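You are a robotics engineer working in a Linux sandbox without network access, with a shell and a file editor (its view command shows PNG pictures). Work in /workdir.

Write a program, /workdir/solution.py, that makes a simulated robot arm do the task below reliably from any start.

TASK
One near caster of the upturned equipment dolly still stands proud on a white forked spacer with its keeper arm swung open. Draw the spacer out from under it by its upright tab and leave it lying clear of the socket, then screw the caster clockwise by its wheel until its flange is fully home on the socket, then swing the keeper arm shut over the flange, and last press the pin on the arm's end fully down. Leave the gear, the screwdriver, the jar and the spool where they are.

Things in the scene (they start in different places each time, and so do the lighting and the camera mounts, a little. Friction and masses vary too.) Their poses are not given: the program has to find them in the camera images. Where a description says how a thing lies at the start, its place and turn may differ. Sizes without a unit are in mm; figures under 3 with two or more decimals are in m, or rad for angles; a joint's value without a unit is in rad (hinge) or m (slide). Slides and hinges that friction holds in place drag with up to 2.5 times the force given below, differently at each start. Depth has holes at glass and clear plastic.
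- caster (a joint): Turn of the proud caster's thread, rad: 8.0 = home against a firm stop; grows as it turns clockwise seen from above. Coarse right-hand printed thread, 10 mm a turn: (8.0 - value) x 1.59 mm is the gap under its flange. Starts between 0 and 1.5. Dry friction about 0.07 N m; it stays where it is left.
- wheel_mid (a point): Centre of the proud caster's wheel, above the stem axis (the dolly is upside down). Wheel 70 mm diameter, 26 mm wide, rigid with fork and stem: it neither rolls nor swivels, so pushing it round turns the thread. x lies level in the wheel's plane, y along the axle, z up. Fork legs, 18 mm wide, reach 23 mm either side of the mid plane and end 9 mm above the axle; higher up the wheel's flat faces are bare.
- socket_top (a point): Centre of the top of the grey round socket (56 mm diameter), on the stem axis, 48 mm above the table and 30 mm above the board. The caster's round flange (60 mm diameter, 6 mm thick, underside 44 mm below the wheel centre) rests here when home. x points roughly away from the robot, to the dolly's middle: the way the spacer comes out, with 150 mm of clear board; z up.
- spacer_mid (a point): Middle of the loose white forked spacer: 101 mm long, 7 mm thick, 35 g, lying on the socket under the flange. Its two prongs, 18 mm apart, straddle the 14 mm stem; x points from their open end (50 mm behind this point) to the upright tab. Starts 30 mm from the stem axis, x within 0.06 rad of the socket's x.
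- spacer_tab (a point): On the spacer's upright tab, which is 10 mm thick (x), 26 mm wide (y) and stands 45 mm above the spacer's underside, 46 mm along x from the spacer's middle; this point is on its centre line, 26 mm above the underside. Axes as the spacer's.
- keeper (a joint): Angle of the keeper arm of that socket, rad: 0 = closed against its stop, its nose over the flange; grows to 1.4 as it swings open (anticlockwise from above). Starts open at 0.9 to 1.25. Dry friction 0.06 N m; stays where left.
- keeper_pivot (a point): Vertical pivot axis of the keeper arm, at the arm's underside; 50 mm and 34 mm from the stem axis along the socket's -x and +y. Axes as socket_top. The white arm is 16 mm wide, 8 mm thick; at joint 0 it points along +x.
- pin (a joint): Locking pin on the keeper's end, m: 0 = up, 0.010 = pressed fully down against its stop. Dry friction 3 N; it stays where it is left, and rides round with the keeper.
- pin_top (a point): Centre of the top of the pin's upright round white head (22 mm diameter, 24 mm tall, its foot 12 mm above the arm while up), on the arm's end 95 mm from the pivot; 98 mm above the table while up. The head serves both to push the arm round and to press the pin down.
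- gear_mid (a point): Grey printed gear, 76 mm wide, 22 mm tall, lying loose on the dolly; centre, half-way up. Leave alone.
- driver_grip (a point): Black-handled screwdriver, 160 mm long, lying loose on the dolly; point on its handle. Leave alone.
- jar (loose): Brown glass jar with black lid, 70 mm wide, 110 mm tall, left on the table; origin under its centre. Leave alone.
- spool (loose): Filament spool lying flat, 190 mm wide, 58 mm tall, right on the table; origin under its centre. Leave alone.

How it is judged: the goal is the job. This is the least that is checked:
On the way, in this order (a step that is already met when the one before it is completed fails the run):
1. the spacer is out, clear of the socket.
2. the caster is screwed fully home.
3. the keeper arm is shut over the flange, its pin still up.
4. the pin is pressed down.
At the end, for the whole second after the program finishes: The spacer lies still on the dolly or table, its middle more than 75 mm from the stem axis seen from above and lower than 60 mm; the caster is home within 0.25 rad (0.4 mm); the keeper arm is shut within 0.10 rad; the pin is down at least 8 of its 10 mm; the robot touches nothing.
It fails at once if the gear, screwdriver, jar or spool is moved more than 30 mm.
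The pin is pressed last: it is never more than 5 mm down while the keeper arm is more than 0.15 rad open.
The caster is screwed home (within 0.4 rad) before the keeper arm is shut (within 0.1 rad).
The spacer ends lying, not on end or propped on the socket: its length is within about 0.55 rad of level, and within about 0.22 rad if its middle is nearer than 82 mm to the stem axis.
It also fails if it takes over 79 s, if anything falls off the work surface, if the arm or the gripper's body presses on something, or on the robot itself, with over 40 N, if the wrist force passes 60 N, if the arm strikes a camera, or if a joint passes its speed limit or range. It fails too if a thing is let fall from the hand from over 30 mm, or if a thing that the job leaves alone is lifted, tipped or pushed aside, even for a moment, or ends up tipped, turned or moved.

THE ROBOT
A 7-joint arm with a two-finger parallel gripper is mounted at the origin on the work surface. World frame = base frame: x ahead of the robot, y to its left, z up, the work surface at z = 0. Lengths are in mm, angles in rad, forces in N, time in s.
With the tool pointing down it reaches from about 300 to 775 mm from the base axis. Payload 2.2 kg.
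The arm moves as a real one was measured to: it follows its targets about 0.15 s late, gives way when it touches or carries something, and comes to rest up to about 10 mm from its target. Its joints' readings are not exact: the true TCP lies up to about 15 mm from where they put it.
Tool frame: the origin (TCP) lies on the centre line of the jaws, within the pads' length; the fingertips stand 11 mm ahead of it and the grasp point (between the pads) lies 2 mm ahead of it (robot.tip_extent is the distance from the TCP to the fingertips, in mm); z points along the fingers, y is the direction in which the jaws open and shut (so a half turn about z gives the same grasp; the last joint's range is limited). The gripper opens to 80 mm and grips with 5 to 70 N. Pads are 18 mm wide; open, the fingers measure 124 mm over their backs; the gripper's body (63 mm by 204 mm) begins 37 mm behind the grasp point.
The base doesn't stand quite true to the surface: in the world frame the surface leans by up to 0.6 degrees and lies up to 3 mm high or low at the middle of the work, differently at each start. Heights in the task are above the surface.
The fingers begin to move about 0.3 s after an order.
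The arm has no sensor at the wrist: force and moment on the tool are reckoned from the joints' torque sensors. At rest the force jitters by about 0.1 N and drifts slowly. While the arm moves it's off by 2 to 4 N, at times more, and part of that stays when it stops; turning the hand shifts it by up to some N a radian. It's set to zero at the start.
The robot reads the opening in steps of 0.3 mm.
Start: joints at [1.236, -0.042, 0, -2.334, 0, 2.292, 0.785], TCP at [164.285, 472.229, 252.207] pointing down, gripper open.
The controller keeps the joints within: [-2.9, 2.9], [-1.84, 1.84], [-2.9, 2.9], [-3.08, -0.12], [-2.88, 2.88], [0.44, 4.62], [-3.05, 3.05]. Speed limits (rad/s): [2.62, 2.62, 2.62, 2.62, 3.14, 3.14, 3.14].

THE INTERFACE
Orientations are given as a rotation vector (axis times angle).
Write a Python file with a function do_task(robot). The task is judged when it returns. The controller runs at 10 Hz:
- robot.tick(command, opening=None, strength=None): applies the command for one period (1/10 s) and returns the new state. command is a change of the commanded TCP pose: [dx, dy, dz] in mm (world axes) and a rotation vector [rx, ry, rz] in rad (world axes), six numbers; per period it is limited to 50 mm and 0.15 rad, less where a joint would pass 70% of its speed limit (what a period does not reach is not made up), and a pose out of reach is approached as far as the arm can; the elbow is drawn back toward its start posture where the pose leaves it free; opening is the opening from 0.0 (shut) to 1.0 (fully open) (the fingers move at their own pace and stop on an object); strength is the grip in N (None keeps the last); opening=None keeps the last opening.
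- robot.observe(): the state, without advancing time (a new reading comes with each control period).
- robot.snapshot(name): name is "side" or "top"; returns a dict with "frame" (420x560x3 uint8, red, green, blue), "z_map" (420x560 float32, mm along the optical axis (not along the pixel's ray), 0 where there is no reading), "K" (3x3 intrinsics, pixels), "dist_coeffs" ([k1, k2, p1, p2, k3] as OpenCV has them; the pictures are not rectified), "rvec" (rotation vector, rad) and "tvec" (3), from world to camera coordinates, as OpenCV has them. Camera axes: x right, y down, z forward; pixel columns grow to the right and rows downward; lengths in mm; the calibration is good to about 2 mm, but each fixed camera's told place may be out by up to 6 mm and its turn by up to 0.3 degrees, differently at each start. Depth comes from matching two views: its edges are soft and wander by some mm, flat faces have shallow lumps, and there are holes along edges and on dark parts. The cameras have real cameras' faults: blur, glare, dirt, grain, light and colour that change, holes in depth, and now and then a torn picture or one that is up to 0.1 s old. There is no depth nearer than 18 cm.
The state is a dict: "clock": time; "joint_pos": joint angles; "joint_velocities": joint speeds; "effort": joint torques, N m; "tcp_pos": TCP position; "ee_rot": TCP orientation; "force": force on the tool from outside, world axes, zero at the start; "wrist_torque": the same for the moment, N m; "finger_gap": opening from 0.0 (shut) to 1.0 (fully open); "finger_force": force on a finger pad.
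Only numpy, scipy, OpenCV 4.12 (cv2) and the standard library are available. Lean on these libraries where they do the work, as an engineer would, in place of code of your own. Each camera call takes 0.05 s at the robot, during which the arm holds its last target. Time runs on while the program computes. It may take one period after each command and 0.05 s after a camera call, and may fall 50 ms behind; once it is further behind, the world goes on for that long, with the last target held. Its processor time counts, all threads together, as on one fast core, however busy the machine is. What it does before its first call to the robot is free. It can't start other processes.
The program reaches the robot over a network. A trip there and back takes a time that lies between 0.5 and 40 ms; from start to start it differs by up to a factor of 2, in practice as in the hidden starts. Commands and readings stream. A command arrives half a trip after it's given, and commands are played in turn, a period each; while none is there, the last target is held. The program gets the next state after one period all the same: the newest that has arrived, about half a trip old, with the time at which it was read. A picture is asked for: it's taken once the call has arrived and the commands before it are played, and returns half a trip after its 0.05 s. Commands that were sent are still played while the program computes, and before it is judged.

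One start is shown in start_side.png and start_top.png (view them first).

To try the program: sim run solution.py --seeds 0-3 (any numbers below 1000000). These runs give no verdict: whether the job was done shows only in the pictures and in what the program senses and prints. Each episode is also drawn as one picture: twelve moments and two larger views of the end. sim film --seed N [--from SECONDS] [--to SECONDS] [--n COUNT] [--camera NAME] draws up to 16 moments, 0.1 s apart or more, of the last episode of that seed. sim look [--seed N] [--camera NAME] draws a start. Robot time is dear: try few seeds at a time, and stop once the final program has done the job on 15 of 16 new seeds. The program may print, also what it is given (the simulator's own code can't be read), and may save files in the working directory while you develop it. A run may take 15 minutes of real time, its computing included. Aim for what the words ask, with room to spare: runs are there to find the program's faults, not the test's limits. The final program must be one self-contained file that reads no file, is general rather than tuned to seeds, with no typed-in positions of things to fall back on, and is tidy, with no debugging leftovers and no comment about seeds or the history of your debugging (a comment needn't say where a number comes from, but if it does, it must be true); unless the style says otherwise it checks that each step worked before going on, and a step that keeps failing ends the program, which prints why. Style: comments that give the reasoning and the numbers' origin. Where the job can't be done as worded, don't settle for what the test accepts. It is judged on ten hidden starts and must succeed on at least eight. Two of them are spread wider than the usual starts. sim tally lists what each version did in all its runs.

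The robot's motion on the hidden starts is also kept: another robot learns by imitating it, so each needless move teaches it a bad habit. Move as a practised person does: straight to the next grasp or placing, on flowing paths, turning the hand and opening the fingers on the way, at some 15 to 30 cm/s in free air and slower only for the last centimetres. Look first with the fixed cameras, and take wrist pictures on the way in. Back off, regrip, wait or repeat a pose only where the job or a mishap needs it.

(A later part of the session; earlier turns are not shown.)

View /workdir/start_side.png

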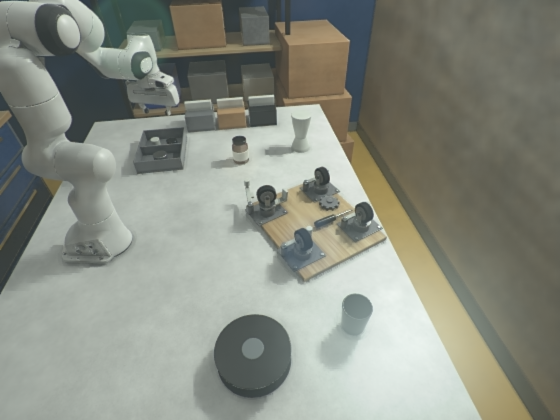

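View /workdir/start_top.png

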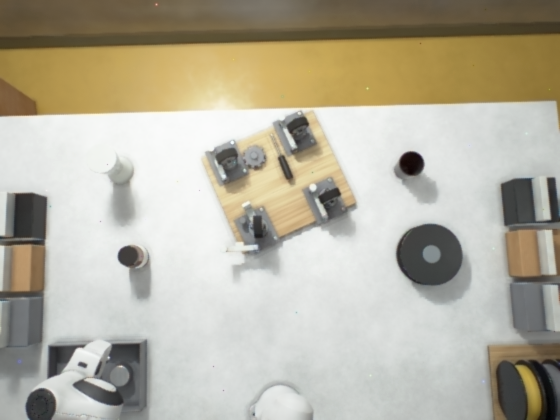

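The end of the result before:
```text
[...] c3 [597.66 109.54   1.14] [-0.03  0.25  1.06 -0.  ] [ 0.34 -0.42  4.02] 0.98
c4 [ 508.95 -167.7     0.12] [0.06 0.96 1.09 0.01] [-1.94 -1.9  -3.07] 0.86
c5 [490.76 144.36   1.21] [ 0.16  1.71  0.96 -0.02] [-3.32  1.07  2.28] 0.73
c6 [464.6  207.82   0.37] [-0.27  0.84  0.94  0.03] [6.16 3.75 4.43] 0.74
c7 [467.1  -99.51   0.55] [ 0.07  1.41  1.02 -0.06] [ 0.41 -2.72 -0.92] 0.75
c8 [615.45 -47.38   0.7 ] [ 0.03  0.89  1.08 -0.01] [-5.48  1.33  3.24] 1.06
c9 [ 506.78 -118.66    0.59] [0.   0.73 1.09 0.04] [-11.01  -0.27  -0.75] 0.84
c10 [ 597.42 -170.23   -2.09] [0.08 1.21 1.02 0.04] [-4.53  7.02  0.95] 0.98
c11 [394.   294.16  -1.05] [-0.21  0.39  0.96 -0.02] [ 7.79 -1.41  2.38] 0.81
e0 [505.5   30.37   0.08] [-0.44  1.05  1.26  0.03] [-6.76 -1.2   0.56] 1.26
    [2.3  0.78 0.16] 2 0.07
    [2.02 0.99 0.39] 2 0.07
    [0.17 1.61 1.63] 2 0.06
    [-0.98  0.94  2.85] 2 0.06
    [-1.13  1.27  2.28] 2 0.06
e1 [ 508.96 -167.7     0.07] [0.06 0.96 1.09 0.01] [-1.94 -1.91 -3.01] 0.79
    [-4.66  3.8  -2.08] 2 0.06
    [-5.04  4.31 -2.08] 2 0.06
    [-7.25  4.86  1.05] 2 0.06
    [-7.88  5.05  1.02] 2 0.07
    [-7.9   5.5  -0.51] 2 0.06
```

```bash
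cd /workdir; cat > lg.py <<'E'
import pickle,sys,numpy as np
np.set_printoptions(precision=1,suppress=True,linewidth=220)
d=pickle.load(open(f'data/{sys.argv[1]}.pkl','rb'));M={}
for n,i in d['marks']:M.setdefault(i,[]).append(n)
a,b=(float(sys.argv[2]),float(sys.argv[3])) if len(sys.argv)>2 else (0,99)
for i,(p,tr,lag,h,s) in enumerate(d['log']):
    if not a<=s['clock']<=b: continue
    if i in M: print('--',M[i])
    print('%.1f'%s['clock'],s['tcp_pos'],'h%.2f'%h,'lag',lag[:3],'%.2f'%lag[3],'tr',tr[:3],'F',s['force'].round(),'g%.1f'%(s['finger_gap']*80),'q7 %.2f e%.2f'%(s['joint_pos'][6],s['effort'][6]))
E
cat solution.py dbg_tail.py > dbg.py; sim run dbg.py --seeds 4; python3 lg.py r_509_-168
```

```text
seed 4: ran (33.42 s, 0.45 s of it while the program computed)
  peaks (forces smoothed over 0.04 s; joint_speed as a share of its limit): {'wrist_N': 23.16, 'joint_speed': 0.44}
  printed:
    site [ 509. -168.    0.] [0.06 0.96 1.09 0.01]
    hand_error [-8.2  6.9  0.2]
    felt - expected [ 1.7 -1.9]
    Done: spacer out, caster home, keeper shut, pin down.
    r_509_-168
seed 4 drawn, picture: /workdir/pics/film_15_4.png
1 run
-- ['find_site', 'take_tab']
0.9 [164.  471.5 251.8] h1.24 lag [-0.  0.  0.] 0.00 tr [-0.  0.  0.] F [ 0.  0. -0.] g79.9 q7 0.79 e-0.03
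1.0 [164.4 471.  251.4] h1.24 lag [ 0.8 -1.4  0.2] 0.01 tr [ 0.1 -0.1  0.1] F [0. 2. 0.] g79.9 q7 0.79 e-0.40
1.1 [167.  468.4 249.7] h1.24 lag [ 1.6 -3.7  1.7] 0.02 tr [-0.  -0.3  0.5] F [-0.  1. -0.] g79.9 q7 0.77 e-0.47
1.2 [173.5 461.8 246.8] h1.26 lag [ 1.3 -6.4  4. ] 0.03 tr [-0.5 -0.8  1.6] F [ 1.  2. -0.] g75.4 q7 0.74 e-0.41
1.3 [184.7 449.3 244.4] h1.29 lag [ 0.  -8.5  5.5] 0.04 tr [-1.4 -1.5  3.1] F [1. 1. 1.] g66.1 q7 0.67 e-0.39
1.4 [199.  431.3 243.5] h1.34 lag [-1.8 -9.   5.2] 0.05 tr [-2.7 -2.5  4.4] F [3. 0. 0.] g57.7 q7 0.59 e-0.26
1.5 [213.5 410.2 244.1] h1.39 lag [-3.  -7.6  3.3] 0.06 tr [-4.  -3.5  5.3] F [0. 1. 1.] g56.2 q7 0.49 e-0.38
1.6 [226.3 388.3 245.2] h1.45 lag [-2.4 -5.5  0.8] 0.06 tr [-5.1 -4.3  5.6] F [3. 0. 1.] g55.9 q7 0.39 e-0.26
1.7 [237.6 366.6 245.8] h1.51 lag [-0.3 -3.6 -1.2] 0.06 tr [-5.5 -4.6  5.3] F [3. 1. 0.] g55.9 q7 0.29 e-0.22
1.8 [248.8 345.  245.5] h1.57 lag [ 1.9 -1.8 -2.4] 0.06 tr [-5.4 -4.5  4.8] F [ 3.  1. -2.] g55.9 q7 0.19 e-0.23
1.9 [260.5 323.5 244.4] h1.63 lag [ 3.5 -0.2 -2.9] 0.06 tr [-4.8 -4.   4.1] F [3. 1. 0.] g55.9 q7 0.09 e-0.23
2.0 [273.1 302.7 242.7] h1.69 lag [ 4.4  0.9 -2.9] 0.07 tr [-4.  -3.4  3.4] F [2. 1. 0.] g55.9 q7 -0.01 e-0.27
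2.1 [286.3 282.6 240.6] h1.76 lag [ 4.4  1.2 -2.5] 0.07 tr [-3.1 -2.8  2.8] F [ 4.  0. -0.] g55.9 q7 -0.12 e-0.23
2.2 [300.  263.  238.2] h1.82 lag [ 4.1  1.  -1.9] 0.07 tr [-2.3 -2.2  2.4] F [ 3.  1. -1.] g55.9 q7 -0.22 e-0.23
2.3 [313.9 243.7 235.8] h1.88 lag [ 3.6  0.6 -1.4] 0.07 tr [-1.6 -1.7  2.1] F [ 4. -1.  2.] g55.9 q7 -0.33 e-0.30
2.4 [327.7 224.4 233.5] h1.94 lag [ 3.1  0.1 -1.1] 0.07 tr [-1.1 -1.3  1.8] F [5. 0. 1.] g55.9 q7 -0.44 e-0.25
2.5 [341.  204.9 232.1] h2.00 lag [ 3.2 -0.2 -1.8] 0.07 tr [-0.6 -1.   1.4] F [ 4.  0. -0.] g55.9 q7 -0.56 e-0.27
2.6 [353.4 185.3 231.1] h2.06 lag [ 4.1 -0.3 -3.1] 0.07 tr [ 0.  -0.5  0.7] F [ 3. -0. -1.] g55.9 q7 -0.67 e-0.33
2.7 [364.9 165.6 229.9] h2.13 lag [ 6.  -0.4 -4.2] 0.07 tr [ 1.   0.3 -0.2] F [2. 1. 1.] g55.9 q7 -0.79 e-0.33
2.8 [376.1 146.1 227.8] h2.19 lag [ 8.1 -0.6 -4.5] 0.07 tr [ 2.3  1.2 -1.2] F [ 4. -0.  2.] g55.9 q7 -0.90 e-0.32
2.9 [388.6 126.8 225.3] h2.25 lag [ 8.9 -1.1 -4.7] 0.06 tr [ 3.6  2.3 -2.2] F [ 5. -0.  1.] g55.9 q7 -1.02 e-0.33
3.0 [402.4 107.4 222.5] h2.32 lag [ 8.4 -1.4 -4.6] 0.06 tr [ 4.9  3.2 -3.2] F [3. 1. 2.] g55.9 q7 -1.14 e-0.33
3.1 [416.7  88.1 219.1] h2.38 lag [ 7.5 -1.8 -4.1] 0.06 tr [ 5.9  4.  -4. ] F [5. 0. 0.] g55.9 q7 -1.26 e-0.38
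3.2 [430.7  69.7 215.4] h2.44 lag [ 6.8 -3.2 -3.5] 0.06 tr [ 6.7  4.6 -4.7] F [ 6. -0. -1.] g55.9 q7 -1.39 e-0.41
3.3 [444.8  51.5 211.4] h2.51 lag [ 6.  -4.6 -2.9] 0.05 tr [ 7.1  5.  -5.1] F [ 7. -0.  1.] g55.9 q7 -1.52 e-0.42
3.4 [458.7  33.1 207.4] h2.57 lag [ 5.4 -5.8 -2.5] 0.05 tr [ 7.4  5.1 -5.5] F [ 8. -1. -0.] g55.9 q7 -1.66 e-0.50
3.5 [472.4  14.4 203.4] h2.63 lag [ 4.9 -6.7 -2.3] 0.05 tr [ 7.4  5.2 -5.7] F [ 5. -0. -0.] g55.9 q7 -1.80 e-0.43
3.6 [485.8  -4.9 199.2] h2.69 lag [ 4.8 -7.  -2.3] 0.05 tr [ 7.4  5.2 -5.9] F [ 7.  2. -0.] g55.9 q7 -1.93 e-0.39
3.7 [498.9 -25.2 195. ] h2.75 lag [ 4.8 -6.3 -2.7] 0.06 tr [ 7.5  5.3 -6.1] F [6. 0. 1.] g55.9 q7 -2.07 e-0.45
3.8 [512.1 -45.  190.4] h2.81 lag [ 4.8 -6.  -3.2] 0.06 tr [ 7.6  5.4 -6.5] F [7. 1. 1.] g55.9 q7 -2.19 e-0.45
3.9 [525.2 -63.9 185.1] h2.87 lag [ 4.8 -6.4 -3.4] 0.05 tr [ 7.7  5.5 -6.8] F [ 7. -1.  1.] g55.9 q7 -2.31 e-0.56
4.0 [538.3 -82.6 178.5] h2.93 lag [ 4.7 -7.  -3.2] 0.05 tr [ 7.6  5.5 -7. ] F [6. 2. 1.] g55.9 q7 -2.43 e-0.41
4.1 [ 551.  -100.9  170.6] h2.99 lag [ 4.4 -7.  -2.3] 0.05 tr [ 7.6  5.4 -6.9] F [10.  1.  2.] g55.9 q7 -2.53 e-0.55
4.2 [ 562.5 -117.6  161.8] h3.05 lag [ 3.7 -6.3 -0.6] 0.05 tr [ 7.7  5.1 -6.4] F [9. 0. 1.] g55.9 q7 -2.62 e-0.53
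4.3 [ 572.3 -131.2  152.8] h3.09 lag [ 2.6 -5.7  1.5] 0.04 tr [ 7.7  4.6 -5.5] F [ 8.  0. -0.] g55.9 q7 -2.69 e-0.55
4.4 [ 580.4 -141.7  144.8] h3.13 lag [ 1.4 -5.4  3. ] 0.03 tr [ 7.7  3.7 -4.4] F [9. 2. 0.] g55.9 q7 -2.74 e-0.50
4.5 [ 586.7 -149.3  138.5] h3.16 lag [-0.  -5.   3.7] 0.03 tr [ 7.6  2.7 -3.3] F [ 8.  1. -1.] g55.9 q7 -2.77 e-0.57
4.6 [ 591.5 -154.5  134.3] h3.18 lag [-1.6 -4.6  3.7] 0.02 tr [ 7.2  1.5 -2.4] F [ 8.  0. -1.] g55.9 q7 -2.80 e-0.59
4.7 [ 594.6 -157.4  132.3] h3.19 lag [-3.2 -3.9  3.4] 0.02 tr [ 6.4  0.5 -1.6] F [8. 2. 1.] g55.9 q7 -2.81 e-0.53
4.8 [ 596.2 -158.5  132.3] h3.19 lag [-4.5 -3.4  2.9] 0.02 tr [ 5.3 -0.3 -0.9] F [8. 1. 1.] g55.9 q7 -2.82 e-0.60
-- ['hand_error']
5.1 [ 597.4 -159.6  132.3] h3.19 lag [-5.6 -2.2  2.9] 0.02 tr [ 3.9 -0.9 -0.2] F [ 8.  2. -1.] g55.9 q7 -2.82 e-0.53
5.2 [ 597.2 -159.9  131.9] h3.19 lag [-5.3 -2.3  2.5] 0.02 tr [ 2.6 -1.5  0.3] F [ 8.  3. -1.] g55.9 q7 -2.82 e-0.44
5.3 [ 596.6 -160.8  131. ] h3.19 lag [-4.4 -2.4  0.1] 0.02 tr [ 1.5 -2.1  0.4] F [8. 1. 2.] g55.9 q7 -2.82 e-0.57
5.4 [ 595.  -162.9  128.1] h3.19 lag [-2.3 -2.1 -3.8] 0.02 tr [ 0.8 -2.4  0.3] F [ 8.  2. -0.] g55.9 q7 -2.82 e-0.58
5.5 [ 591.7 -165.1  120.7] h3.19 lag [ 1.5 -1.7 -5.8] 0.02 tr [ 1.2 -2.6  0.3] F [9. 0. 3.] g55.9 q7 -2.82 e-0.68
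5.6 [ 588.3 -166.7  110.2] h3.19 lag [ 5.3 -1.5 -5. ] 0.02 tr [ 2.4 -2.9  0.2] F [ 8.  3. -1.] g55.9 q7 -2.83 e-0.53
5.7 [ 587.1 -167.4  100.3] h3.19 lag [ 6.7 -1.4 -3. ] 0.02 tr [ 4.1 -3.2  0.1] F [ 7.  2. -1.] g55.9 q7 -2.83 e-0.50
5.8 [ 587.5 -167.3   93.2] h3.19 lag [ 6.3 -1.7 -1.8] 0.02 tr [ 5.7 -3.6  0. ] F [ 7.  2. -2.] g55.9 q7 -2.83 e-0.39
5.9 [ 589.4 -167.3   89.4] h3.20 lag [ 4.6 -1.8 -2. ] 0.01 tr [ 6.8 -4.  -0.2] F [10.  0.  0.] g55.9 q7 -2.83 e-0.45
6.0 [ 591.4 -167.7   87.9] h3.20 lag [ 2.5 -1.4 -2.5] 0.01 tr [ 7.5 -4.4 -0.8] F [ 7.  0. -0.] g55.9 q7 -2.83 e-0.24
6.1 [ 593.3 -168.5   87.7] h3.20 lag [ 0.6 -0.6 -2.7] 0.01 tr [ 7.6 -4.5 -1.5] F [ 8.  2. -1.] g55.9 q7 -2.83 e-0.13
6.2 [ 594.5 -169.3   87.7] h3.21 lag [-0.6  0.1 -2.7] 0.00 tr [ 7.5 -4.5 -2.2] F [ 8.  0. -1.] g55.9 q7 -2.83 e-0.11
6.3 [ 595.  -169.7   87.2] h3.21 lag [-1.   0.5 -2.3] 0.00 tr [ 7.5 -4.5 -2.2] F [8. 1. 2.] g51.2 q7 -2.83 e0.01
6.4 [ 594.9 -169.8   86.4] h3.21 lag [-1.   0.6 -1.5] -0.00 tr [ 7.5 -4.5 -2.2] F [ 7. -2.  2.] g41.9 q7 -2.83 e0.02
6.5 [ 594.7 -169.7   85.8] h3.22 lag [-0.8  0.6 -0.8] -0.00 tr [ 7.5 -4.5 -2.2] F [7. 1. 1.] g32.0 q7 -2.83 e0.12
6.6 [ 594.8 -169.7   85.6] h3.22 lag [-0.9  0.6 -0.7] -0.01 tr [ 7.5 -4.5 -2.2] F [7. 1. 2.] g25.7 q7 -2.82 e0.12
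6.7 [ 594.9 -169.7   85.5] h3.22 lag [-1.   0.6 -0.6] -0.01 tr [ 7.5 -4.5 -2.2] F [7. 0. 2.] g25.7 q7 -2.82 e0.06
-- ['draw_spacer']
6.8 [ 595.  -169.7   85.4] h3.22 lag [-1.1  0.6 -0.4] -0.01 tr [ 7.2 -4.4 -2.3] F [8. 0. 2.] g25.7 q7 -2.82 e0.01
6.9 [ 595.4 -169.8   85.5] h3.22 lag [-0.8  0.6 -0.5] -0.01 tr [ 7.  -4.2 -2.4] F [8. 0. 1.] g25.7 q7 -2.81 e0.04
7.0 [ 597.4 -169.6   86.4] h3.22 lag [ 0.   0.5 -1. ] -0.01 tr [ 7.1 -4.1 -2.6] F [ 8. -1. -1.] g25.7 q7 -2.81 e0.04
7.1 [ 602.2 -169.    87.5] h3.22 lag [ 1.   0.1 -1.7] -0.01 tr [ 7.1 -4.  -3.1] F [ 8.  0. -1.] g25.7 q7 -2.80 e0.05
7.2 [ 610.3 -168.1   88.4] h3.22 lag [ 1.5 -0.3 -2.1] -0.01 tr [ 7.2 -4.1 -3.6] F [ 7.  2. -2.] g25.7 q7 -2.79 e0.13
7.3 [ 621.4 -167.1   88.8] h3.22 lag [ 1.2 -0.7 -2.3] -0.01 tr [ 7.2 -4.3 -4.2] F [8. 0. 0.] g25.7 q7 -2.78 e0.08
7.4 [ 633.  -165.8   88.4] h3.22 lag [ 0.8 -1.2 -1.8] -0.01 tr [ 7.2 -4.6 -4.6] F [ 9.  1. -0.] g25.7 q7 -2.77 e0.06
7.5 [ 643.3 -165.1   87.2] h3.22 lag [ 0.1 -1.2 -0.7] -0.01 tr [ 7.3 -4.9 -4.8] F [ 8.  1. -1.] g25.7 q7 -2.76 e0.10
7.6 [ 652.  -165.2   85.8] h3.22 lag [-0.5 -0.6  0.7] -0.01 tr [ 7.2 -5.1 -4.6] F [7. 2. 1.] g25.7 q7 -2.76 e0.20
7.7 [ 659.  -165.6   84.5] h3.22 lag [-1.1  0.3  1.6] -0.01 tr [ 7.2 -5.  -4.3] F [ 8.  1. -2.] g25.7 q7 -2.75 e0.12
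7.8 [ 664.3 -165.8   82.7] h3.22 lag [-1.4  0.9  1.4] -0.01 tr [ 7.2 -4.7 -4.2] F [10.  2. -1.] g25.7 q7 -2.75 e0.07
7.9 [ 668.1 -165.8   78.8] h3.22 lag [-1.4  1.1  0.2] -0.01 tr [ 6.9 -4.5 -4.3] F [9. 2. 1.] g25.7 q7 -2.74 e0.12
8.0 [ 670.3 -165.4   72. ] h3.22 lag [-1.1  0.9  0.1] -0.01 tr [ 6.6 -4.2 -4.3] F [ 8.  2. -1.] g25.7 q7 -2.74 e0.16
8.1 [ 670.9 -165.    64. ] h3.22 lag [-0.6  0.6  1.7] -0.01 tr [ 6.5 -4.1 -4.2] F [ 8.  1. -1.] g25.7 q7 -2.74 e0.09
8.2 [ 672.3 -165.7   60.7] h3.22 lag [-1.7  1.3  0.1] -0.01 tr [ 6.1 -3.8 -4.2] F [10.  2.  1.] g25.7 q7 -2.73 e0.12
8.3 [ 672.8 -165.8   60.6] h3.22 lag [-2.   1.4 -3. ] -0.01 tr [ 5.6 -3.4 -4.7] F [7. 4. 6.] g25.7 q7 -2.73 e0.14
8.4 [ 672.8 -165.8   60.5] h3.22 lag [-2.   1.4 -4.5] -0.01 tr [ 5.1 -3.1 -5.7] F [7. 4. 8.] g25.7 q7 -2.73 e0.15
8.5 [ 672.7 -165.7   60.4] h3.22 lag [-2.   1.4 -4.9] -0.01 tr [ 4.6 -2.7 -6.9] F [6. 4. 8.] g25.7 q7 -2.73 e0.17
8.6 [ 672.7 -165.7   60.4] h3.22 lag [-2.   1.3 -4.9] -0.01 tr [ 2.3 -1.4 -3.5] F [ 7.  3. 10.] g25.7 q7 -2.73 e0.12
8.7 [ 672.8 -165.7   60.4] h3.22 lag [-1.6  1.  -3.7] -0.01 tr [ 0.  0. -0.] F [6. 2. 9.] g25.7 q7 -2.72 e0.07
8.8 [ 672.9 -165.6   60.6] h3.22 lag [-0.7  0.2 -1.4] -0.01 tr [ 0.  0. -0.] F [7. 1. 3.] g25.7 q7 -2.72 e0.06
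8.9 [ 672.9 -164.9   60.4] h3.23 lag [-0.1 -0.8  0.1] -0.01 tr [0. 0. 0.] F [ 7. -0. -1.] g30.2 q7 -2.72 e0.07
9.0 [ 673.1 -163.9   60.3] h3.23 lag [-0.3 -1.8  0.1] -0.01 tr [0. 0. 0.] F [ 8. -0.  1.] g39.2 q7 -2.72 e0.04
-- ['screw_home']
9.1 [ 673.1 -163.7   60.2] h3.23 lag [-0.4 -2.   0.2] -0.01 tr [-0.1 -0.5  0.1] F [ 8.  0. -0.] g41.6 q7 -2.72 e0.05
9.2 [ 673.  -164.    60.2] h3.23 lag [-0.3 -1.8  1.9] -0.01 tr [-0.2 -0.9  0.3] F [8. 1. 1.] g41.9 q7 -2.72 e0.09
9.3 [ 673.8 -164.7   62.2] h3.23 lag [-1.2 -1.1  6.2] -0.01 tr [-0.4 -1.2  0.4] F [ 7.  1. -2.] g41.9 q7 -2.72 e0.14
9.4 [ 676.1 -165.9   71.2] h3.22 lag [-4.3  0.1  9.7] -0.01 tr [-1.3 -1.2  0.4] F [ 7.  1. -2.] g46.7 q7 -2.72 e0.19
9.5 [ 678.  -167.2   89.2] h3.22 lag [-9.   1.3 10.2] -0.01 tr [-3.  -0.8  0.1] F [ 9. -0. -1.] g55.9 q7 -2.71 e0.07
9.6 [ 676.3 -168.4  113. ] h3.20 lag [-13.6   2.1   7.7] -0.02 tr [-5.3 -0.2 -0.7] F [10. -1. -1.] g65.8 q7 -2.69 e0.08
9.7 [ 667.9 -169.1  135.4] h3.16 lag [-15.3   2.2   4.2] -0.03 tr [-7.4  0.4 -2.1] F [9. 3. 1.] g69.4 q7 -2.67 e0.31
9.8 [ 653.1 -169.9  150.9] h3.12 lag [-14.1   2.2   2.7] -0.03 tr [-8.4  1.1 -3.3] F [9. 2. 1.] g70.0 q7 -2.63 e0.26
9.9 [ 632.3 -170.6  158.9] h3.05 lag [-10.9   1.9   4.4] -0.04 tr [-8.5  1.7 -3.2] F [ 8. -1.  1.] g70.0 q7 -2.58 e0.17
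10.0 [ 607.8 -171.2  161.7] h2.98 lag [-6.2  1.4  6.6] -0.05 tr [-8.4  2.2 -1.8] F [ 9. -1. -0.] g70.0 q7 -2.51 e0.13
10.1 [ 584.4 -172.2  162. ] h2.90 lag [-3.3  1.2  7.7] -0.06 tr [-8.4  2.5  0.1] F [ 9. -0. -0.] g70.0 q7 -2.45 e0.19
10.2 [ 563.1 -172.8  160.9] h2.83 lag [-1.3  0.7  7.6] -0.06 tr [-8.7  2.7  2.1] F [ 6.  0. -0.] g70.0 q7 -2.38 e0.26
10.3 [ 544.3 -172.8  159.1] h2.75 lag [ 0.8 -0.2  5.8] -0.05 tr [-9.1  2.7  3.3] F [ 6. -1.  2.] g70.0 q7 -2.32 e0.19
10.4 [ 528.7 -172.4  155.8] h2.69 lag [ 3.3 -1.3  2.7] -0.05 tr [-9.   2.3  3.4] F [ 6. -1. -1.] g70.0 q7 -2.27 e0.19
10.5 [ 517.  -171.6  150. ] h2.65 lag [ 6.3 -2.6 -0.2] -0.04 tr [-7.9  1.6  2.7] F [ 7. -0.  2.] g70.0 q7 -2.23 e0.22
10.6 [ 509.8 -170.7  142.5] h2.62 lag [ 9.  -3.8 -1.7] -0.03 tr [-5.7  0.7  2.1] F [ 7.  0. -3.] g70.0 q7 -2.21 e0.27
10.7 [ 506.  -170.   137.5] h2.61 lag [11.4 -4.6 -3.5] -0.02 tr [-2.8 -0.5  1.7] F [ 6.  1. -1.] g70.0 q7 -2.20 e0.31
10.8 [ 505.9 -170.2  135.3] h2.61 lag [11.2 -4.4 -4.9] -0.02 tr [ 0.  -1.6  0.8] F [ 5. -0. -0.] g70.0 q7 -2.19 e0.32
10.9 [ 506.9 -170.7  134.2] h2.60 lag [10.3 -3.9 -4.7] -0.01 tr [ 2.6 -2.6 -0.4] F [6. 0. 1.] g70.0 q7 -2.19 e0.33
11.0 [ 508.7 -171.4  133.9] h2.60 lag [ 8.5 -3.2 -4.5] -0.01 tr [ 4.7 -3.3 -1.5] F [ 7.  1. -0.] g70.0 q7 -2.19 e0.37
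11.1 [ 511.2 -172.7  133.8] h2.60 lag [ 5.9 -1.9 -4.3] -0.01 tr [ 4.7 -3.3 -1.5] F [ 6. -0.  0.] g65.2 q7 -2.19 e0.30
11.2 [ 513.6 -174.   132.7] h2.60 lag [ 3.5 -0.6 -3.3] -0.01 tr [ 4.7 -3.3 -1.5] F [6. 1. 0.] g55.9 q7 -2.19 e0.39
11.3 [ 515.3 -174.6  131.2] h2.60 lag [ 1.8  0.1 -1.8] -0.01 tr [ 4.7 -3.3 -1.5] F [5. 1. 0.] g46.1 q7 -2.19 e0.40
11.4 [ 516.  -174.7  130.3] h2.60 lag [ 1.1  0.2 -0.8] -0.01 tr [ 4.7 -3.3 -1.5] F [5. 0. 1.] g36.2 q7 -2.19 e0.37
11.5 [ 516.3 -174.6  130.1] h2.60 lag [ 0.8  0.1 -0.7] -0.01 tr [ 4.7 -3.3 -1.5] F [ 4. -0.  2.] g26.3 q7 -2.19 e0.38
11.6 [ 516.3 -174.8  130.1] h2.60 lag [ 0.9  0.2 -0.7] -0.01 tr [ 4.7 -3.3 -1.5] F [4. 0. 1.] g25.7 q7 -2.19 e0.39
11.7 [ 516.2 -174.9  130.1] h2.60 lag [ 0.9  0.3 -0.7] -0.01 tr [ 4.7 -3.3 -1.5] F [4. 1. 1.] g25.7 q7 -2.19 e0.42
-- ['turn_wheel']
11.8 [ 516.3 -174.9  130.1] h2.60 lag [ 0.9  0.3 -0.6] -0.01 tr [ 4.7 -3.3 -1.5] F [5. 1. 2.] g25.7 q7 -2.19 e0.52
11.9 [ 516.3 -174.9  130.1] h2.59 lag [ 0.9  0.3 -0.7] -0.02 tr [ 4.7 -3.3 -1.5] F [5. 0. 1.] g25.7 q7 -2.17 e0.46
12.0 [ 516.3 -174.8  130.1] h2.56 lag [ 0.8  0.2 -0.7] -0.03 tr [ 4.7 -3.3 -1.5] F [4. 1. 0.] g25.7 q7 -2.15 e0.58
12.1 [ 516.3 -174.7  130. ] h2.51 lag [ 0.8  0.1 -0.8] -0.04 tr [ 4.7 -3.3 -1.5] F [ 7.  0. -1.] g25.7 q7 -2.10 e0.62
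12.2 [ 516.5 -174.5  129.9] h2.43 lag [ 0.6 -0.  -0.8] -0.06 tr [ 4.7 -3.3 -1.5] F [ 6.  3. -0.] g25.7 q7 -2.02 e0.76
12.3 [ 516.9 -174.2  129.7] h2.33 lag [ 0.3 -0.4 -0.8] -0.08 tr [ 4.7 -3.3 -1.5] F [ 7. -0. -1.] g25.7 q7 -1.91 e0.58
12.4 [ 517.3 -173.9  129.5] h2.20 lag [-0.1 -0.7 -0.8] -0.09 tr [ 4.7 -3.3 -1.5] F [ 6.  2. -1.] g25.7 q7 -1.79 e0.69
12.5 [ 517.7 -173.7  129.3] h2.07 lag [-0.6 -0.9 -0.8] -0.10 tr [ 4.7 -3.3 -1.5] F [ 7.  0. -2.] g25.7 q7 -1.66 e0.62
12.6 [ 518.1 -173.5  129.1] h1.94 lag [-1.  -1.  -0.9] -0.10 tr [ 4.7 -3.3 -1.5] F [ 4. -0. -1.] g25.7 q7 -1.53 e0.55
12.7 [ 518.5 -173.5  128.9] h1.80 lag [-1.4 -1.1 -0.9] -0.10 tr [ 4.7 -3.3 -1.5] F [ 4. -0. -1.] g25.7 q7 -1.40 e0.57
12.8 [ 518.9 -173.5  128.7] h1.66 lag [-1.8 -1.1 -0.9] -0.10 tr [ 4.7 -3.3 -1.5] F [ 6.  1. -1.] g25.7 q7 -1.27 e0.66
12.9 [ 519.3 -173.5  128.5] h1.52 lag [-2.2 -1.  -0.9] -0.10 tr [ 4.7 -3.3 -1.5] F [ 3.  2. -2.] g25.7 q7 -1.14 e0.59
13.0 [ 519.7 -173.7  128.2] h1.39 lag [-2.5 -0.9 -0.9] -0.10 tr [ 4.7 -3.3 -1.5] F [ 3.  2. -2.] g25.7 q7 -1.00 e0.61
13.1 [ 520.  -173.8  128. ] h1.25 lag [-2.9 -0.8 -0.9] -0.10 tr [ 4.7 -3.3 -1.5] F [ 3.  3. -1.] g25.7 q7 -0.87 e0.58
13.2 [ 520.3 -174.   127.8] h1.11 lag [-3.2 -0.6 -0.9] -0.10 tr [ 4.7 -3.3 -1.5] F [ 5.  3. -2.] g25.7 q7 -0.74 e0.65
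13.3 [ 520.6 -174.2  127.6] h0.97 lag [-3.5 -0.3 -0.9] -0.10 tr [ 4.7 -3.3 -1.5] F [ 5.  4. -2.] g25.7 q7 -0.61 e0.63
13.4 [ 520.8 -174.5  127.3] h0.84 lag [-3.7 -0.1 -0.9] -0.10 tr [ 4.7 -3.3 -1.5] F [ 4.  3. -2.] g25.7 q7 -0.47 e0.61
13.5 [ 521.  -174.8  127.1] h0.70 lag [-3.9  0.2 -0.8] -0.10 tr [ 4.7 -3.3 -1.5] F [ 4.  4. -3.] g25.7 q7 -0.34 e0.53
13.6 [ 521.1 -175.1  126.9] h0.56 lag [-4.   0.6 -0.9] -0.10 tr [ 4.7 -3.3 -1.5] F [ 5.  4. -2.] g25.7 q7 -0.21 e0.51
< truncated lines 142-197 >
... 0.06 tr [ 3.8 -3.3 -1.3] F [2. 4. 1.] g79.9 q7 -0.09 e-0.28
19.2 [ 513.2 -174.8  126. ] h0.63 lag [ 5.7 -1.6 -3.2] 0.05 tr [ 5.2 -3.7 -1.9] F [3. 4. 1.] g79.9 q7 -0.13 e-0.24
19.3 [ 515.  -175.4  124.1] h0.66 lag [ 3.8 -1.1 -2.3] 0.04 tr [ 6.2 -4.  -2.5] F [ 1.  2. -0.] g79.9 q7 -0.16 e-0.32
19.4 [ 517. -176.  123.] h0.67 lag [ 1.9 -0.5 -1.6] 0.03 tr [ 6.7 -4.1 -2.9] F [0. 3. 2.] g79.9 q7 -0.18 e-0.39
19.5 [ 518.6 -176.5  122.5] h0.68 lag [ 0.3  0.  -1. ] 0.02 tr [ 6.7 -4.1 -3.1] F [1. 4. 1.] g79.9 q7 -0.18 e-0.40
19.6 [ 519.5 -176.8  122. ] h0.68 lag [-0.7  0.3 -0.6] 0.02 tr [ 6.7 -4.1 -3.1] F [1. 5. 1.] g75.4 q7 -0.18 e-0.42
19.7 [ 520.  -176.9  121.6] h0.69 lag [-1.1  0.5 -0.2] 0.02 tr [ 6.7 -4.1 -3.1] F [ 1.  5. -0.] g66.1 q7 -0.19 e-0.43
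19.8 [ 520.  -177.   121.4] h0.69 lag [-1.2  0.5  0.1] 0.02 tr [ 6.7 -4.1 -3.1] F [0. 4. 0.] g56.2 q7 -0.19 e-0.43
19.9 [ 520.1 -177.   121.4] h0.69 lag [-1.2  0.5  0.1] 0.02 tr [ 6.7 -4.1 -3.1] F [0. 4. 1.] g46.4 q7 -0.19 e-0.46
20.0 [ 520.1 -177.   121.4] h0.69 lag [-1.2  0.5  0.1] 0.02 tr [ 6.7 -4.1 -3.1] F [-0.  5.  1.] g36.2 q7 -0.19 e-0.48
20.1 [ 520.3 -176.4  121.5] h0.69 lag [-1.5 -0.  -0. ] 0.01 tr [ 6.7 -4.1 -3.1] F [-6. 11. 10.] g26.3 q7 -0.19 e-0.29
20.2 [ 520.5 -176.1  121.5] h0.69 lag [-1.6 -0.4 -0. ] 0.01 tr [ 6.7 -4.1 -3.1] F [-5.  9. 10.] g25.7 q7 -0.19 e-0.34
20.3 [ 520.5 -175.9  121.5] h0.69 lag [-1.7 -0.5 -0. ] 0.01 tr [ 6.7 -4.1 -3.1] F [-5.  7.  9.] g25.7 q7 -0.19 e-0.37
-- ['turn_wheel']
20.4 [ 520.5 -175.9  121.5] h0.69 lag [-1.7 -0.6 -0. ] 0.01 tr [ 6.7 -4.1 -3.1] F [-5.  7.  9.] g25.7 q7 -0.19 e-0.28
20.5 [ 520.5 -175.9  121.5] h0.69 lag [-1.7 -0.5 -0. ] 0.00 tr [ 6.7 -4.1 -3.1] F [-4.  9. 10.] g25.7 q7 -0.19 e0.38
20.6 [ 520.5 -175.9  121.5] h0.68 lag [-1.7 -0.6 -0.1] -0.02 tr [ 6.7 -4.1 -3.1] F [-4.  7. 10.] g25.7 q7 -0.18 e0.66
20.7 [ 520.5 -175.9  121.4] h0.64 lag [-1.6 -0.5 -0.1] -0.04 tr [ 6.7 -4.1 -3.1] F [-4.  9.  8.] g25.7 q7 -0.15 e0.60
20.8 [ 520.5 -176.   121.3] h0.57 lag [-1.6 -0.5 -0.2] -0.06 tr [ 6.7 -4.1 -3.1] F [-4.  7.  6.] g25.7 q7 -0.08 e0.56
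20.9 [ 520.5 -176.1  121.2] h0.47 lag [-1.7 -0.4 -0.2] -0.08 tr [ 6.7 -4.1 -3.1] F [-3.  8.  7.] g25.7 q7 0.02 e0.49
21.0 [ 520.5 -176.1  121.1] h0.35 lag [-1.6 -0.3 -0.3] -0.09 tr [ 6.7 -4.1 -3.1] F [-2.  8.  6.] g25.7 q7 0.13 e0.33
21.1 [ 520.4 -176.2  121. ] h0.22 lag [-1.6 -0.3 -0.4] -0.10 tr [ 6.7 -4.1 -3.1] F [-1.  6.  3.] g25.7 q7 0.24 e0.35
21.2 [ 520.5 -176.3  120.8] h0.09 lag [-1.6 -0.2 -0.5] -0.10 tr [ 6.7 -4.1 -3.1] F [2. 7. 2.] g25.7 q7 0.37 e0.37
21.3 [ 520.5 -176.4  120.6] h-0.04 lag [-1.7 -0.1 -0.5] -0.10 tr [ 6.7 -4.1 -3.1] F [2. 8. 1.] g25.7 q7 0.49 e0.25
21.4 [ 520.6 -176.5  120.4] h-0.17 lag [-1.7  0.  -0.5] -0.10 tr [ 6.7 -4.1 -3.1] F [ 2.  9. -0.] g25.7 q7 0.61 e0.16
21.5 [ 520.6 -176.6  120.2] h-0.31 lag [-1.8  0.1 -0.5] -0.10 tr [ 6.7 -4.1 -3.1] F [3. 9. 0.] g25.7 q7 0.73 e0.16
21.6 [ 520.6 -176.8  120. ] h-0.44 lag [-1.8  0.3 -0.5] -0.10 tr [ 6.7 -4.1 -3.1] F [3. 8. 2.] g25.7 q7 0.86 e0.15
21.7 [ 520.7 -176.9  119.8] h-0.57 lag [-1.8  0.5 -0.5] -0.10 tr [ 6.7 -4.1 -3.1] F [4. 8. 1.] g25.7 q7 0.98 e0.13
21.8 [ 520.7 -177.1  119.6] h-0.70 lag [-1.8  0.6 -0.5] -0.10 tr [ 6.7 -4.1 -3.1] F [2. 7. 1.] g25.7 q7 1.11 e0.09
21.9 [ 520.7 -177.3  119.4] h-0.83 lag [-1.8  0.8 -0.5] -0.10 tr [ 6.7 -4.1 -3.1] F [3. 8. 1.] g25.7 q7 1.22 e-0.04
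22.0 [ 520.7 -177.4  119.2] h-0.94 lag [-1.8  1.  -0.5] -0.09 tr [ 6.7 -4.1 -3.1] F [ 5. 10. -0.] g25.7 q7 1.33 e-0.21
22.1 [ 520.6 -177.6  119. ] h-1.04 lag [-1.8  1.1 -0.5] -0.08 tr [ 6.7 -4.1 -3.1] F [ 4.  7. -0.] g25.7 q7 1.42 e-0.07
22.2 [ 520.6 -177.7  118.9] h-1.12 lag [-1.8  1.2 -0.4] -0.07 tr [ 6.7 -4.1 -3.1] F [6. 7. 1.] g25.7 q7 1.50 e-0.17
-- ['tighten']
22.3 [ 520.6 -177.8  118.8] h-1.18 lag [-1.7  1.3 -0.4] -0.06 tr [ 6.7 -4.1 -3.1] F [ 6. 10.  1.] g25.7 q7 1.56 e-0.30
22.4 [ 520.5 -177.9  118.7] h-1.22 lag [-1.7  1.4 -0.4] -0.05 tr [ 6.7 -4.1 -3.1] F [5. 8. 1.] g25.7 q7 1.61 e-0.14
22.5 [ 520.5 -177.9  118.7] h-1.27 lag [-1.7  1.4 -0.4] -0.05 tr [ 6.7 -4.1 -3.1] F [ 4.  8. -0.] g25.7 q7 1.65 e-0.06
22.6 [ 520.5 -177.9  118.6] h-1.30 lag [-1.7  1.5 -0.4] -0.04 tr [ 6.7 -4.1 -3.1] F [ 5.  8. -0.] g25.7 q7 1.68 e-0.12
22.7 [ 520.5 -178.   118.5] h-1.34 lag [-1.6  1.5 -0.4] -0.04 tr [ 6.7 -4.1 -3.1] F [ 5.  8. -0.] g25.7 q7 1.72 e-0.12
22.8 [ 520.4 -178.   118.5] h-1.37 lag [-1.6  1.6 -0.4] -0.04 tr [ 6.7 -4.1 -3.1] F [ 4.  7. -0.] g25.7 q7 1.76 e-0.07
22.9 [ 520.4 -178.1  118.4] h-1.41 lag [-1.6  1.6 -0.4] -0.04 tr [ 6.7 -4.1 -3.1] F [ 4.  5. -1.] g25.7 q7 1.79 e-0.01
23.0 [ 520.4 -178.1  118.4] h-1.44 lag [-1.5  1.6 -0.4] -0.04 tr [ 6.7 -4.1 -3.1] F [6. 6. 0.] g25.7 q7 1.83 e-0.13
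23.1 [ 520.4 -178.1  118.3] h-1.48 lag [-1.5  1.7 -0.4] -0.04 tr [ 6.7 -4.1 -3.1] F [5. 6. 3.] g25.7 q7 1.86 e-0.06
23.2 [ 520.3 -178.2  118.3] h-1.52 lag [-1.5  1.7 -0.4] -0.04 tr [ 6.7 -4.1 -3.1] F [4. 6. 1.] g25.7 q7 1.90 e-0.03
23.3 [ 520.3 -178.2  118.2] h-1.55 lag [-1.5  1.7 -0.4] -0.05 tr [ 6.7 -4.1 -3.1] F [4. 6. 2.] g25.7 q7 1.93 e0.43
23.4 [ 520.3 -178.2  118.2] h-1.57 lag [-1.4  1.8 -0.5] -0.06 tr [ 6.7 -4.1 -3.1] F [3. 5. 1.] g25.7 q7 1.95 e0.91
23.5 [ 520.3 -178.3  118.2] h-1.59 lag [-1.4  1.8 -0.5] -0.07 tr [ 3.4 -2.  -1.6] F [4. 6. 1.] g26.0 q7 1.97 e0.97
23.6 [ 520.3 -178.3  118.2] h-1.59 lag [-1.1  1.4 -0.4] -0.06 tr [ 0.  0. -0.] F [5. 5. 2.] g26.0 q7 1.97 e0.31
23.7 [ 520.3 -178.1  118.2] h-1.57 lag [-0.4  0.3 -0.1] -0.03 tr [ 0.  0. -0.] F [3. 4. 1.] g25.7 q7 1.95 e0.27
23.8 [ 518.4 -177.7  116.7] h-1.56 lag [ 1.9 -0.5  1.5] -0.00 tr [0. 0. 0.] F [ 6.  6. -1.] g30.5 q7 1.95 e-0.34
23.9 [ 518.3 -176.8  116.3] h-1.56 lag [ 2.  -1.4  1.9] -0.00 tr [0. 0. 0.] F [7. 7. 0.] g39.8 q7 1.95 e-0.31
-- ['shut_keeper']
24.0 [ 518.5 -176.   116.1] h-1.56 lag [ 1.8 -2.2  2.1] -0.00 tr [ 0.4 -0.6  0.5] F [6. 6. 1.] g49.7 q7 1.95 e-0.22
24.1 [ 518.6 -175.9  116.1] h-1.56 lag [ 1.6 -2.3  3.7] -0.00 tr [ 0.9 -1.2  1. ] F [6. 6. 0.] g55.3 q7 1.95 e-0.31
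24.2 [ 520.3 -176.3  118.8] h-1.56 lag [-0.1 -1.5  6.8] 0.00 tr [ 0.9 -1.7  1.2] F [ 6.  6. -1.] g55.9 q7 1.95 e-0.76
24.3 [ 523.7 -176.   126.5] h-1.54 lag [-3.7 -0.   8.2] 0.02 tr [-0.  -2.2  1.5] F [ 7.  7. -2.] g55.9 q7 1.94 e-1.24
24.4 [ 525.6 -173.1  136.7] h-1.48 lag [-6.1  0.7  6.8] 0.05 tr [-1.4 -2.7  1.9] F [ 6.  6. -1.] g55.9 q7 1.89 e-1.16
24.5 [ 525.9 -168.7  146.6] h-1.39 lag [-7.   1.3  4.1] 0.07 tr [-3.1 -3.1  2.2] F [ 8.  7. -1.] g55.9 q7 1.81 e-1.15
24.6 [ 524.6 -163.7  153.6] h-1.28 lag [-6.5  1.9  2.1] 0.08 tr [-4.6 -3.2  2.3] F [8. 5. 0.] g55.9 q7 1.70 e-1.03
24.7 [ 522.1 -158.4  157.2] h-1.15 lag [-4.6  2.4  1.9] 0.09 tr [-5.7 -3.2  2.5] F [7. 8. 1.] g55.9 q7 1.59 e-1.13
24.8 [ 519.4 -152.8  159. ] h-1.03 lag [-2.7  2.5  2.4] 0.09 tr [-6.3 -3.3  2.8] F [ 7.  6. -0.] g55.9 q7 1.47 e-0.98
24.9 [ 517.3 -146.8  160.3] h-0.89 lag [-1.3  2.3  2.7] 0.10 tr [-6.6 -3.3  3.4] F [4. 7. 1.] g55.9 q7 1.35 e-0.94
25.0 [ 515.7 -140.6  161.5] h-0.76 lag [-0.4  1.9  2.5] 0.10 tr [-6.6 -3.2  4. ] F [ 2.  6. -1.] g55.9 q7 1.24 e-0.82
25.1 [ 514.5 -134.5  162.7] h-0.63 lag [0.1 1.5 1.9] 0.10 tr [-6.5 -3.2  4.4] F [4. 6. 1.] g55.9 q7 1.13 e-0.81
25.2 [ 513.5 -128.4  163.6] h-0.50 lag [0.3 1.2 1.2] 0.10 tr [-6.4 -3.1  4.7] F [3. 6. 1.] g55.9 q7 1.02 e-0.79
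25.3 [ 512.5 -122.3  164.1] h-0.37 lag [0.5 0.8 0.6] 0.09 tr [-6.3 -3.   4.9] F [1. 6. 1.] g55.9 q7 0.91 e-0.78
25.4 [ 511.8 -116.2  164.2] h-0.24 lag [0.6 0.5 0.1] 0.09 tr [-6.1 -3.   4.9] F [3. 7. 2.] g55.9 q7 0.80 e-0.80
25.5 [ 511.2 -110.4  163.8] h-0.11 lag [ 0.5  0.5 -0.2] 0.09 tr [-6.  -2.9  4.9] F [ 4.  6. -0.] g55.9 q7 0.70 e-0.63
25.6 [ 510.5 -104.8  163.1] h0.03 lag [ 0.4  0.7 -0.6] 0.09 tr [-5.9 -2.9  4.8] F [ 3.  5. -0.] g55.9 q7 0.60 e-0.58
25.7 [509.7 -99.4 161.8] h0.16 lag [ 0.5  1.  -0.9] 0.10 tr [-5.7 -2.9  4.6] F [2. 5. 1.] g55.9 q7 0.50 e-0.57
25.8 [508.3 -93.9 160. ] h0.29 lag [ 1.1  1.3 -1.3] 0.10 tr [-5.4 -2.8  4.4] F [1. 3. 1.] g55.9 q7 0.41 e-0.52
25.9 [506.4 -88.4 157.7] h0.42 lag [ 2.4  1.5 -2. ] 0.10 tr [-4.8 -2.8  4.1] F [2. 3. 1.] g55.9 q7 0.31 e-0.46
26.0 [503.9 -82.5 155. ] h0.55 lag [ 4.1  1.3 -3.3] 0.10 tr [-3.7 -2.9  3.7] F [3. 3. 1.] g55.9 q7 0.22 e-0.35
26.1 [501.2 -76.8 151.8] h0.68 lag [ 6.   1.3 -5.5] 0.10 tr [-2.1 -3.3  3. ] F [ 2.  3. -0.] g55.9 q7 0.14 e-0.34
26.2 [499.6 -71.6 147.3] h0.80 lag [ 7.   1.3 -7.9] 0.09 tr [-0.2 -3.8  2.3] F [2. 2. 2.] g55.9 q7 0.06 e-0.27
26.3 [498.9 -67.2 140. ] h0.91 lag [ 7.2  1.3 -8.9] 0.09 tr [ 1.6 -4.2  1.9] F [1. 2. 1.] g55.9 q7 -0.01 e-0.24
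26.4 [499.1 -63.7 130.2] h0.99 lag [ 6.5  1.1 -8.5] 0.07 tr [ 3.3 -4.4  1.6] F [0. 1. 1.] g55.9 q7 -0.06 e-0.27
26.5 [500.2 -61.3 119.1] h1.06 lag [ 5.1  0.9 -7.5] 0.06 tr [ 4.6 -4.5  1.4] F [ 1.  3. -0.] g55.9 q7 -0.09 e-0.25
26.6 [500.8 -60.4 108.1] h1.10 lag [ 4.4  1.2 -5.7] 0.05 tr [ 5.7 -4.3  1.2] F [3. 1. 0.] g55.9 q7 -0.11 e-0.15
26.7 [501.3 -60.5  99.3] h1.12 lag [ 3.8  1.8 -3.9] 0.04 tr [ 6.7 -3.9  1. ] F [-1.  2. -0.] g55.9 q7 -0.12 e-0.38
26.8 [502.9 -60.8  94.7] h1.13 lag [ 2.2  2.2 -2.8] 0.03 tr [ 7.3 -3.3  0.5] F [2. 2. 1.] g55.9 q7 -0.13 e-0.26
26.9 [505.  -60.8  93.7] h1.13 lag [ 0.2  2.2 -2.8] 0.02 tr [ 7.3 -2.8 -0.2] F [-0.  2.  0.] g55.9 q7 -0.13 e-0.39
27.0 [506.6 -60.4  94.4] h1.13 lag [-1.5  1.8 -3.5] 0.02 tr [ 6.9 -2.3 -1.1] F [ 0.  1. -0.] g55.9 q7 -0.13 e-0.36
27.1 [507.1 -59.9  94.6] h1.14 lag [-1.9  1.3 -3.7] 0.02 tr [ 6.9 -2.3 -1.1] F [1. 2. 2.] g51.2 q7 -0.13 e-0.31
27.2 [506.9 -59.7  94.2] h1.14 lag [-1.8  1.  -3.3] 0.02 tr [ 6.9 -2.3 -1.1] F [3. 3. 2.] g41.9 q7 -0.13 e-0.21
27.3 [506.8 -59.6  93.5] h1.14 lag [-1.6  1.  -2.6] 0.02 tr [ 6.9 -2.3 -1.1] F [2. 2. 3.] g32.0 q7 -0.13 e-0.23
27.4 [506.7 -59.7  93.2] h1.14 lag [-1.6  1.1 -2.3] 0.02 tr [ 6.9 -2.3 -1.1] F [2. 4. 4.] g22.1 q7 -0.13 e-0.21
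27.5 [506.8 -59.7  93.2] h1.14 lag [-1.7  1.  -2.3] 0.01 tr [ 6.9 -2.3 -1.1] F [1. 3. 4.] g21.2 q7 -0.13 e-0.27
27.6 [506.8 -59.7  93.2] h1.14 lag [-1.7  1.  -2.2] 0.01 tr [ 6.9 -2.3 -1.1] F [1. 3. 4.] g21.2 q7 -0.13 e-0.29
27.7 [506.8 -59.6  93.2] h1.14 lag [-1.7  1.  -2.2] 0.01 tr [ 6.9 -2.3  2.9] F [0. 3. 5.] g21.2 q7 -0.13 e-0.28
27.8 [507.1 -59.8  93.4] h1.14 lag [-1.3  0.8 -2.4] 0.01 tr [ 6.9 -2.3  2.9] F [-0.  3.  0.] g21.2 q7 -0.13 e-0.11
27.9 [507.6 -60.2  93.6] h1.13 lag [ 0.1  0.3 -2.7] -0.00 tr [ 6.9 -2.3  2.9] F [ 1.  3. -2.] g21.2 q7 -0.13 e0.32
28.0 [510.  -61.5  93.6] h1.11 lag [ 1.5 -0.3 -2.7] -0.02 tr [ 6.9 -2.3  2.9] F [-1.  4. -3.] g21.2 q7 -0.12 e0.51
28.1 [514.7 -64.3  93.7] h1.05 lag [ 2.3 -0.7 -2.7] -0.04 tr [ 6.9 -2.3  2.9] F [-3.  7. -3.] g21.2 q7 -0.10 e0.34
28.2 [520.4 -68.3  93.7] h0.98 lag [ 3.4 -1.4 -2.8] -0.05 tr [ 6.9 -2.3  2.9] F [-3.  6. -3.] g21.2 q7 -0.06 e0.27
28.3 [527.  -73.7  93.7] h0.89 lag [ 3.7 -1.7 -2.8] -0.06 tr [ 6.9 -2.3  2.9] F [-2.  6. -4.] g21.2 q7 -0.01 e0.25
28.4 [533.3 -80.   93.7] h0.80 lag [ 3.7 -1.8 -2.8] -0.06 tr [ 6.9 -2.3  2.9] F [-3.  5. -2.] g21.2 q7 0.05 e0.14
28.5 [539.  -86.8  93.7] h0.70 lag [ 3.7 -1.8 -2.8] -0.06 tr [ 6.9 -2.3  2.9] F [-2.  8. -4.] g21.2 q7 0.11 e0.14
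28.6 [544.1 -94.1  93.7] h0.61 lag [ 3.7 -1.9 -2.8] -0.06 tr [ 6.9 -2.3  2.9] F [-4.  7. -0.] g21.2 q7 0.16 e0.01
28.7 [ 548.3 -101.8   93.7] h0.51 lag [ 3.7 -2.1 -2.8] -0.06 tr [ 6.9 -2.3  2.9] F [-1.  8. -1.] g21.2 q7 0.22 e0.12
28.8 [ 551.8 -109.6   93.7] h0.42 lag [ 3.7 -2.3 -2.8] -0.06 tr [ 6.9 -2.3  2.9] F [-2. 10. -1.] g21.2 q7 0.27 e-0.01
28.9 [ 554.4 -117.    93.7] h0.33 lag [ 3.7 -2.4 -2.8] -0.05 tr [ 6.9 -2.3  2.9] F [-4.  7. -2.] g21.2 q7 0.32 e0.01
29.0 [ 556.1 -123.5   93.7] h0.26 lag [ 3.6 -2.4 -2.8] -0.05 tr [ 6.9 -2.3  2.9] F [-5. 10. -2.] g21.2 q7 0.37 e-0.12
29.1 [ 557.2 -129.    93.7] h0.20 lag [ 3.5 -2.3 -2.8] -0.05 tr [ 6.9 -2.3  2.9] F [-2.  9. -1.] g21.2 q7 0.41 e0.02
29.2 [ 557.8 -133.4   93.7] h0.15 lag [ 3.5 -2.1 -2.8] -0.04 tr [ 6.9 -2.3  2.9] F [-3.  7. -1.] g21.2 q7 0.44 e0.10
29.3 [ 558.1 -136.7   93.7] h0.11 lag [ 3.4 -1.8 -2.8] -0.04 tr [ 6.9 -2.3  2.9] F [-4.  8. -3.] g21.2 q7 0.47 e0.07
29.4 [ 558.3 -139.1   93.7] h0.08 lag [ 3.4 -1.8 -2.8] -0.03 tr [ 6.9 -2.3  2.9] F [-4. 10.  0.] g21.2 q7 0.49 e0.13
29.5 [ 558.3 -139.3   93.7] h0.06 lag [ 3.5 -4.  -2.7] -0.04 tr [ 6.9 -2.3  2.9] F [-5. 11. -1.] g21.2 q7 0.50 e0.44
29.6 [ 558.3 -139.6   93.7] h0.05 lag [ 3.5 -6.1 -2.7] -0.05 tr [ 6.9 -2.3  2.9] F [-5. 11. -1.] g21.2 q7 0.51 e0.79
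29.7 [ 558.2 -139.8   93.7] h0.03 lag [ 3.6 -8.2 -2.8] -0.06 tr [ 6.9 -2.3  2.9] F [-5. 12. -2.] g21.2 q7 0.52 e0.94
-- ['press_pin']
29.8 [ 558.1 -140.1   93.7] h0.01 lag [  3.6 -10.3  -2.8] -0.06 tr [ 6.9 -2.3  2.9] F [-5. 15. -1.] g20.9 q7 0.53 e1.10
29.9 [ 558.1 -140.2   93.5] h0.01 lag [  3.6 -11.4  -4.3] -0.07 tr [ 6.9 -2.3  2.9] F [-4. 16.  3.] g20.9 q7 0.54 e1.23
30.0 [ 558.  -140.2   93.2] h0.01 lag [  3.6 -11.5  -7.5] -0.07 tr [ 6.9 -2.3  2.9] F [-4. 15.  5.] g20.9 q7 0.54 e1.31
30.1 [ 558.  -140.2   92.1] h0.00 lag [  3.7 -11.5  -9.9] -0.07 tr [ 6.9 -2.3  2.9] F [-4. 15.  5.] g20.9 q7 0.54 e1.27
30.2 [ 558.  -140.2   89.5] h0.00 lag [  3.7 -11.4 -10.8] -0.07 tr [ 6.9 -2.3  2.9] F [-3. 16.  6.] g20.9 q7 0.54 e1.23
30.3 [ 558.  -140.2   86. ] h0.00 lag [  3.7 -11.4 -10.9] -0.07 tr [ 6.9 -2.3  2.9] F [-1. 14.  6.] g20.9 q7 0.54 e1.37
30.4 [ 558.1 -140.2   82.7] h0.00 lag [  3.6 -11.4 -11. ] -0.07 tr [ 6.9 -2.3  2.9] F [-4. 17. 15.] g20.9 q7 0.54 e1.24
30.5 [ 558.2 -140.3   82.5] h0.00 lag [  3.4 -11.3 -14.3] -0.07 tr [ 6.9 -2.3  2.9] F [-8. 17. 15.] g20.9 q7 0.54 e1.25
30.6 [ 558.2 -140.4   82.5] h0.00 lag [  3.5 -11.3 -17.8] -0.07 tr [ 6.9 -2.3  2.9] F [-8. 18. 17.] g20.9 q7 0.54 e1.22
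30.7 [ 558.1 -140.3   82.4] h0.00 lag [  3.5 -11.3 -21.2] -0.07 tr [ 3.5 -1.2  1.5] F [-8. 18. 18.] g20.9 q7 0.54 e1.09
30.8 [ 558.2 -140.    82.5] h0.00 lag [  2.6  -8.8 -17.3] -0.05 tr [ 0. -0.  0.] F [-8. 13. 16.] g20.9 q7 0.54 e0.61
30.9 [ 557.9 -139.3   83.2] h0.01 lag [ 1.2 -3.9 -6.5] -0.03 tr [ 0. -0.  0.] F [-0.  6.  2.] g20.9 q7 0.54 e0.44
31.0 [ 557.9 -138.4   82.9] h0.02 lag [ 0.3 -2.  -0.4] -0.01 tr [ 0. -0.  0.] F [ 1.  5. -0.] g25.7 q7 0.54 e0.18
31.1 [ 557.5 -138.5   82.4] h0.01 lag [ 0.6 -1.8  0. ] -0.01 tr [ 0. -0.  0.] F [ 1.  5. -0.] g35.0 q7 0.54 e0.15
31.2 [ 557.4 -139.1   82.3] h0.01 lag [ 0.8 -1.3  0.2] -0.01 tr [ 0.2 -0.3  0. ] F [ 2.  4. -1.] g44.9 q7 0.54 e0.22
31.3 [ 557.4 -139.3   82.3] h0.01 lag [ 0.8 -1.1  1.7] -0.01 tr [ 0.4 -0.6  0.3] F [ 3.  5. -1.] g49.4 q7 0.55 e0.23
31.4 [ 558.3 -139.4   84.3] h0.01 lag [-0.1 -1.   5.7] -0.01 tr [ 0.4 -0.8  0.4] F [1. 4. 0.] g50.0 q7 0.55 e0.20
31.5 [ 561.7 -140.    92.7] h0.01 lag [-3.6 -0.3  9.3] -0.01 tr [-0.5 -0.9  0.5] F [ 2.  5. -0.] g50.0 q7 0.55 e0.16
31.6 [ 565.  -140.8  107.8] h0.01 lag [-6.8  0.4  9.4] -0.01 tr [-2.2 -0.8  0.6] F [ 1.  4. -1.] g50.0 q7 0.55 e0.17
31.7 [ 565.8 -141.   125.4] h0.01 lag [-7.6  0.7  5.5] -0.01 tr [-4.1 -0.6  0.6] F [3. 5. 1.] g50.0 q7 0.55 e0.19
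31.8 [ 564.9 -141.1  139.7] h0.01 lag [-6.7  0.7  1.6] -0.01 tr [-5.8 -0.5  0.7] F [3. 6. 1.] g50.0 q7 0.55 e0.10
31.9 [ 562.5 -140.9  147.6] h0.01 lag [-4.3  0.5  0.6] -0.01 tr [-6.9 -0.3  0.7] F [3. 5. 0.] g50.0 q7 0.55 e0.20
```

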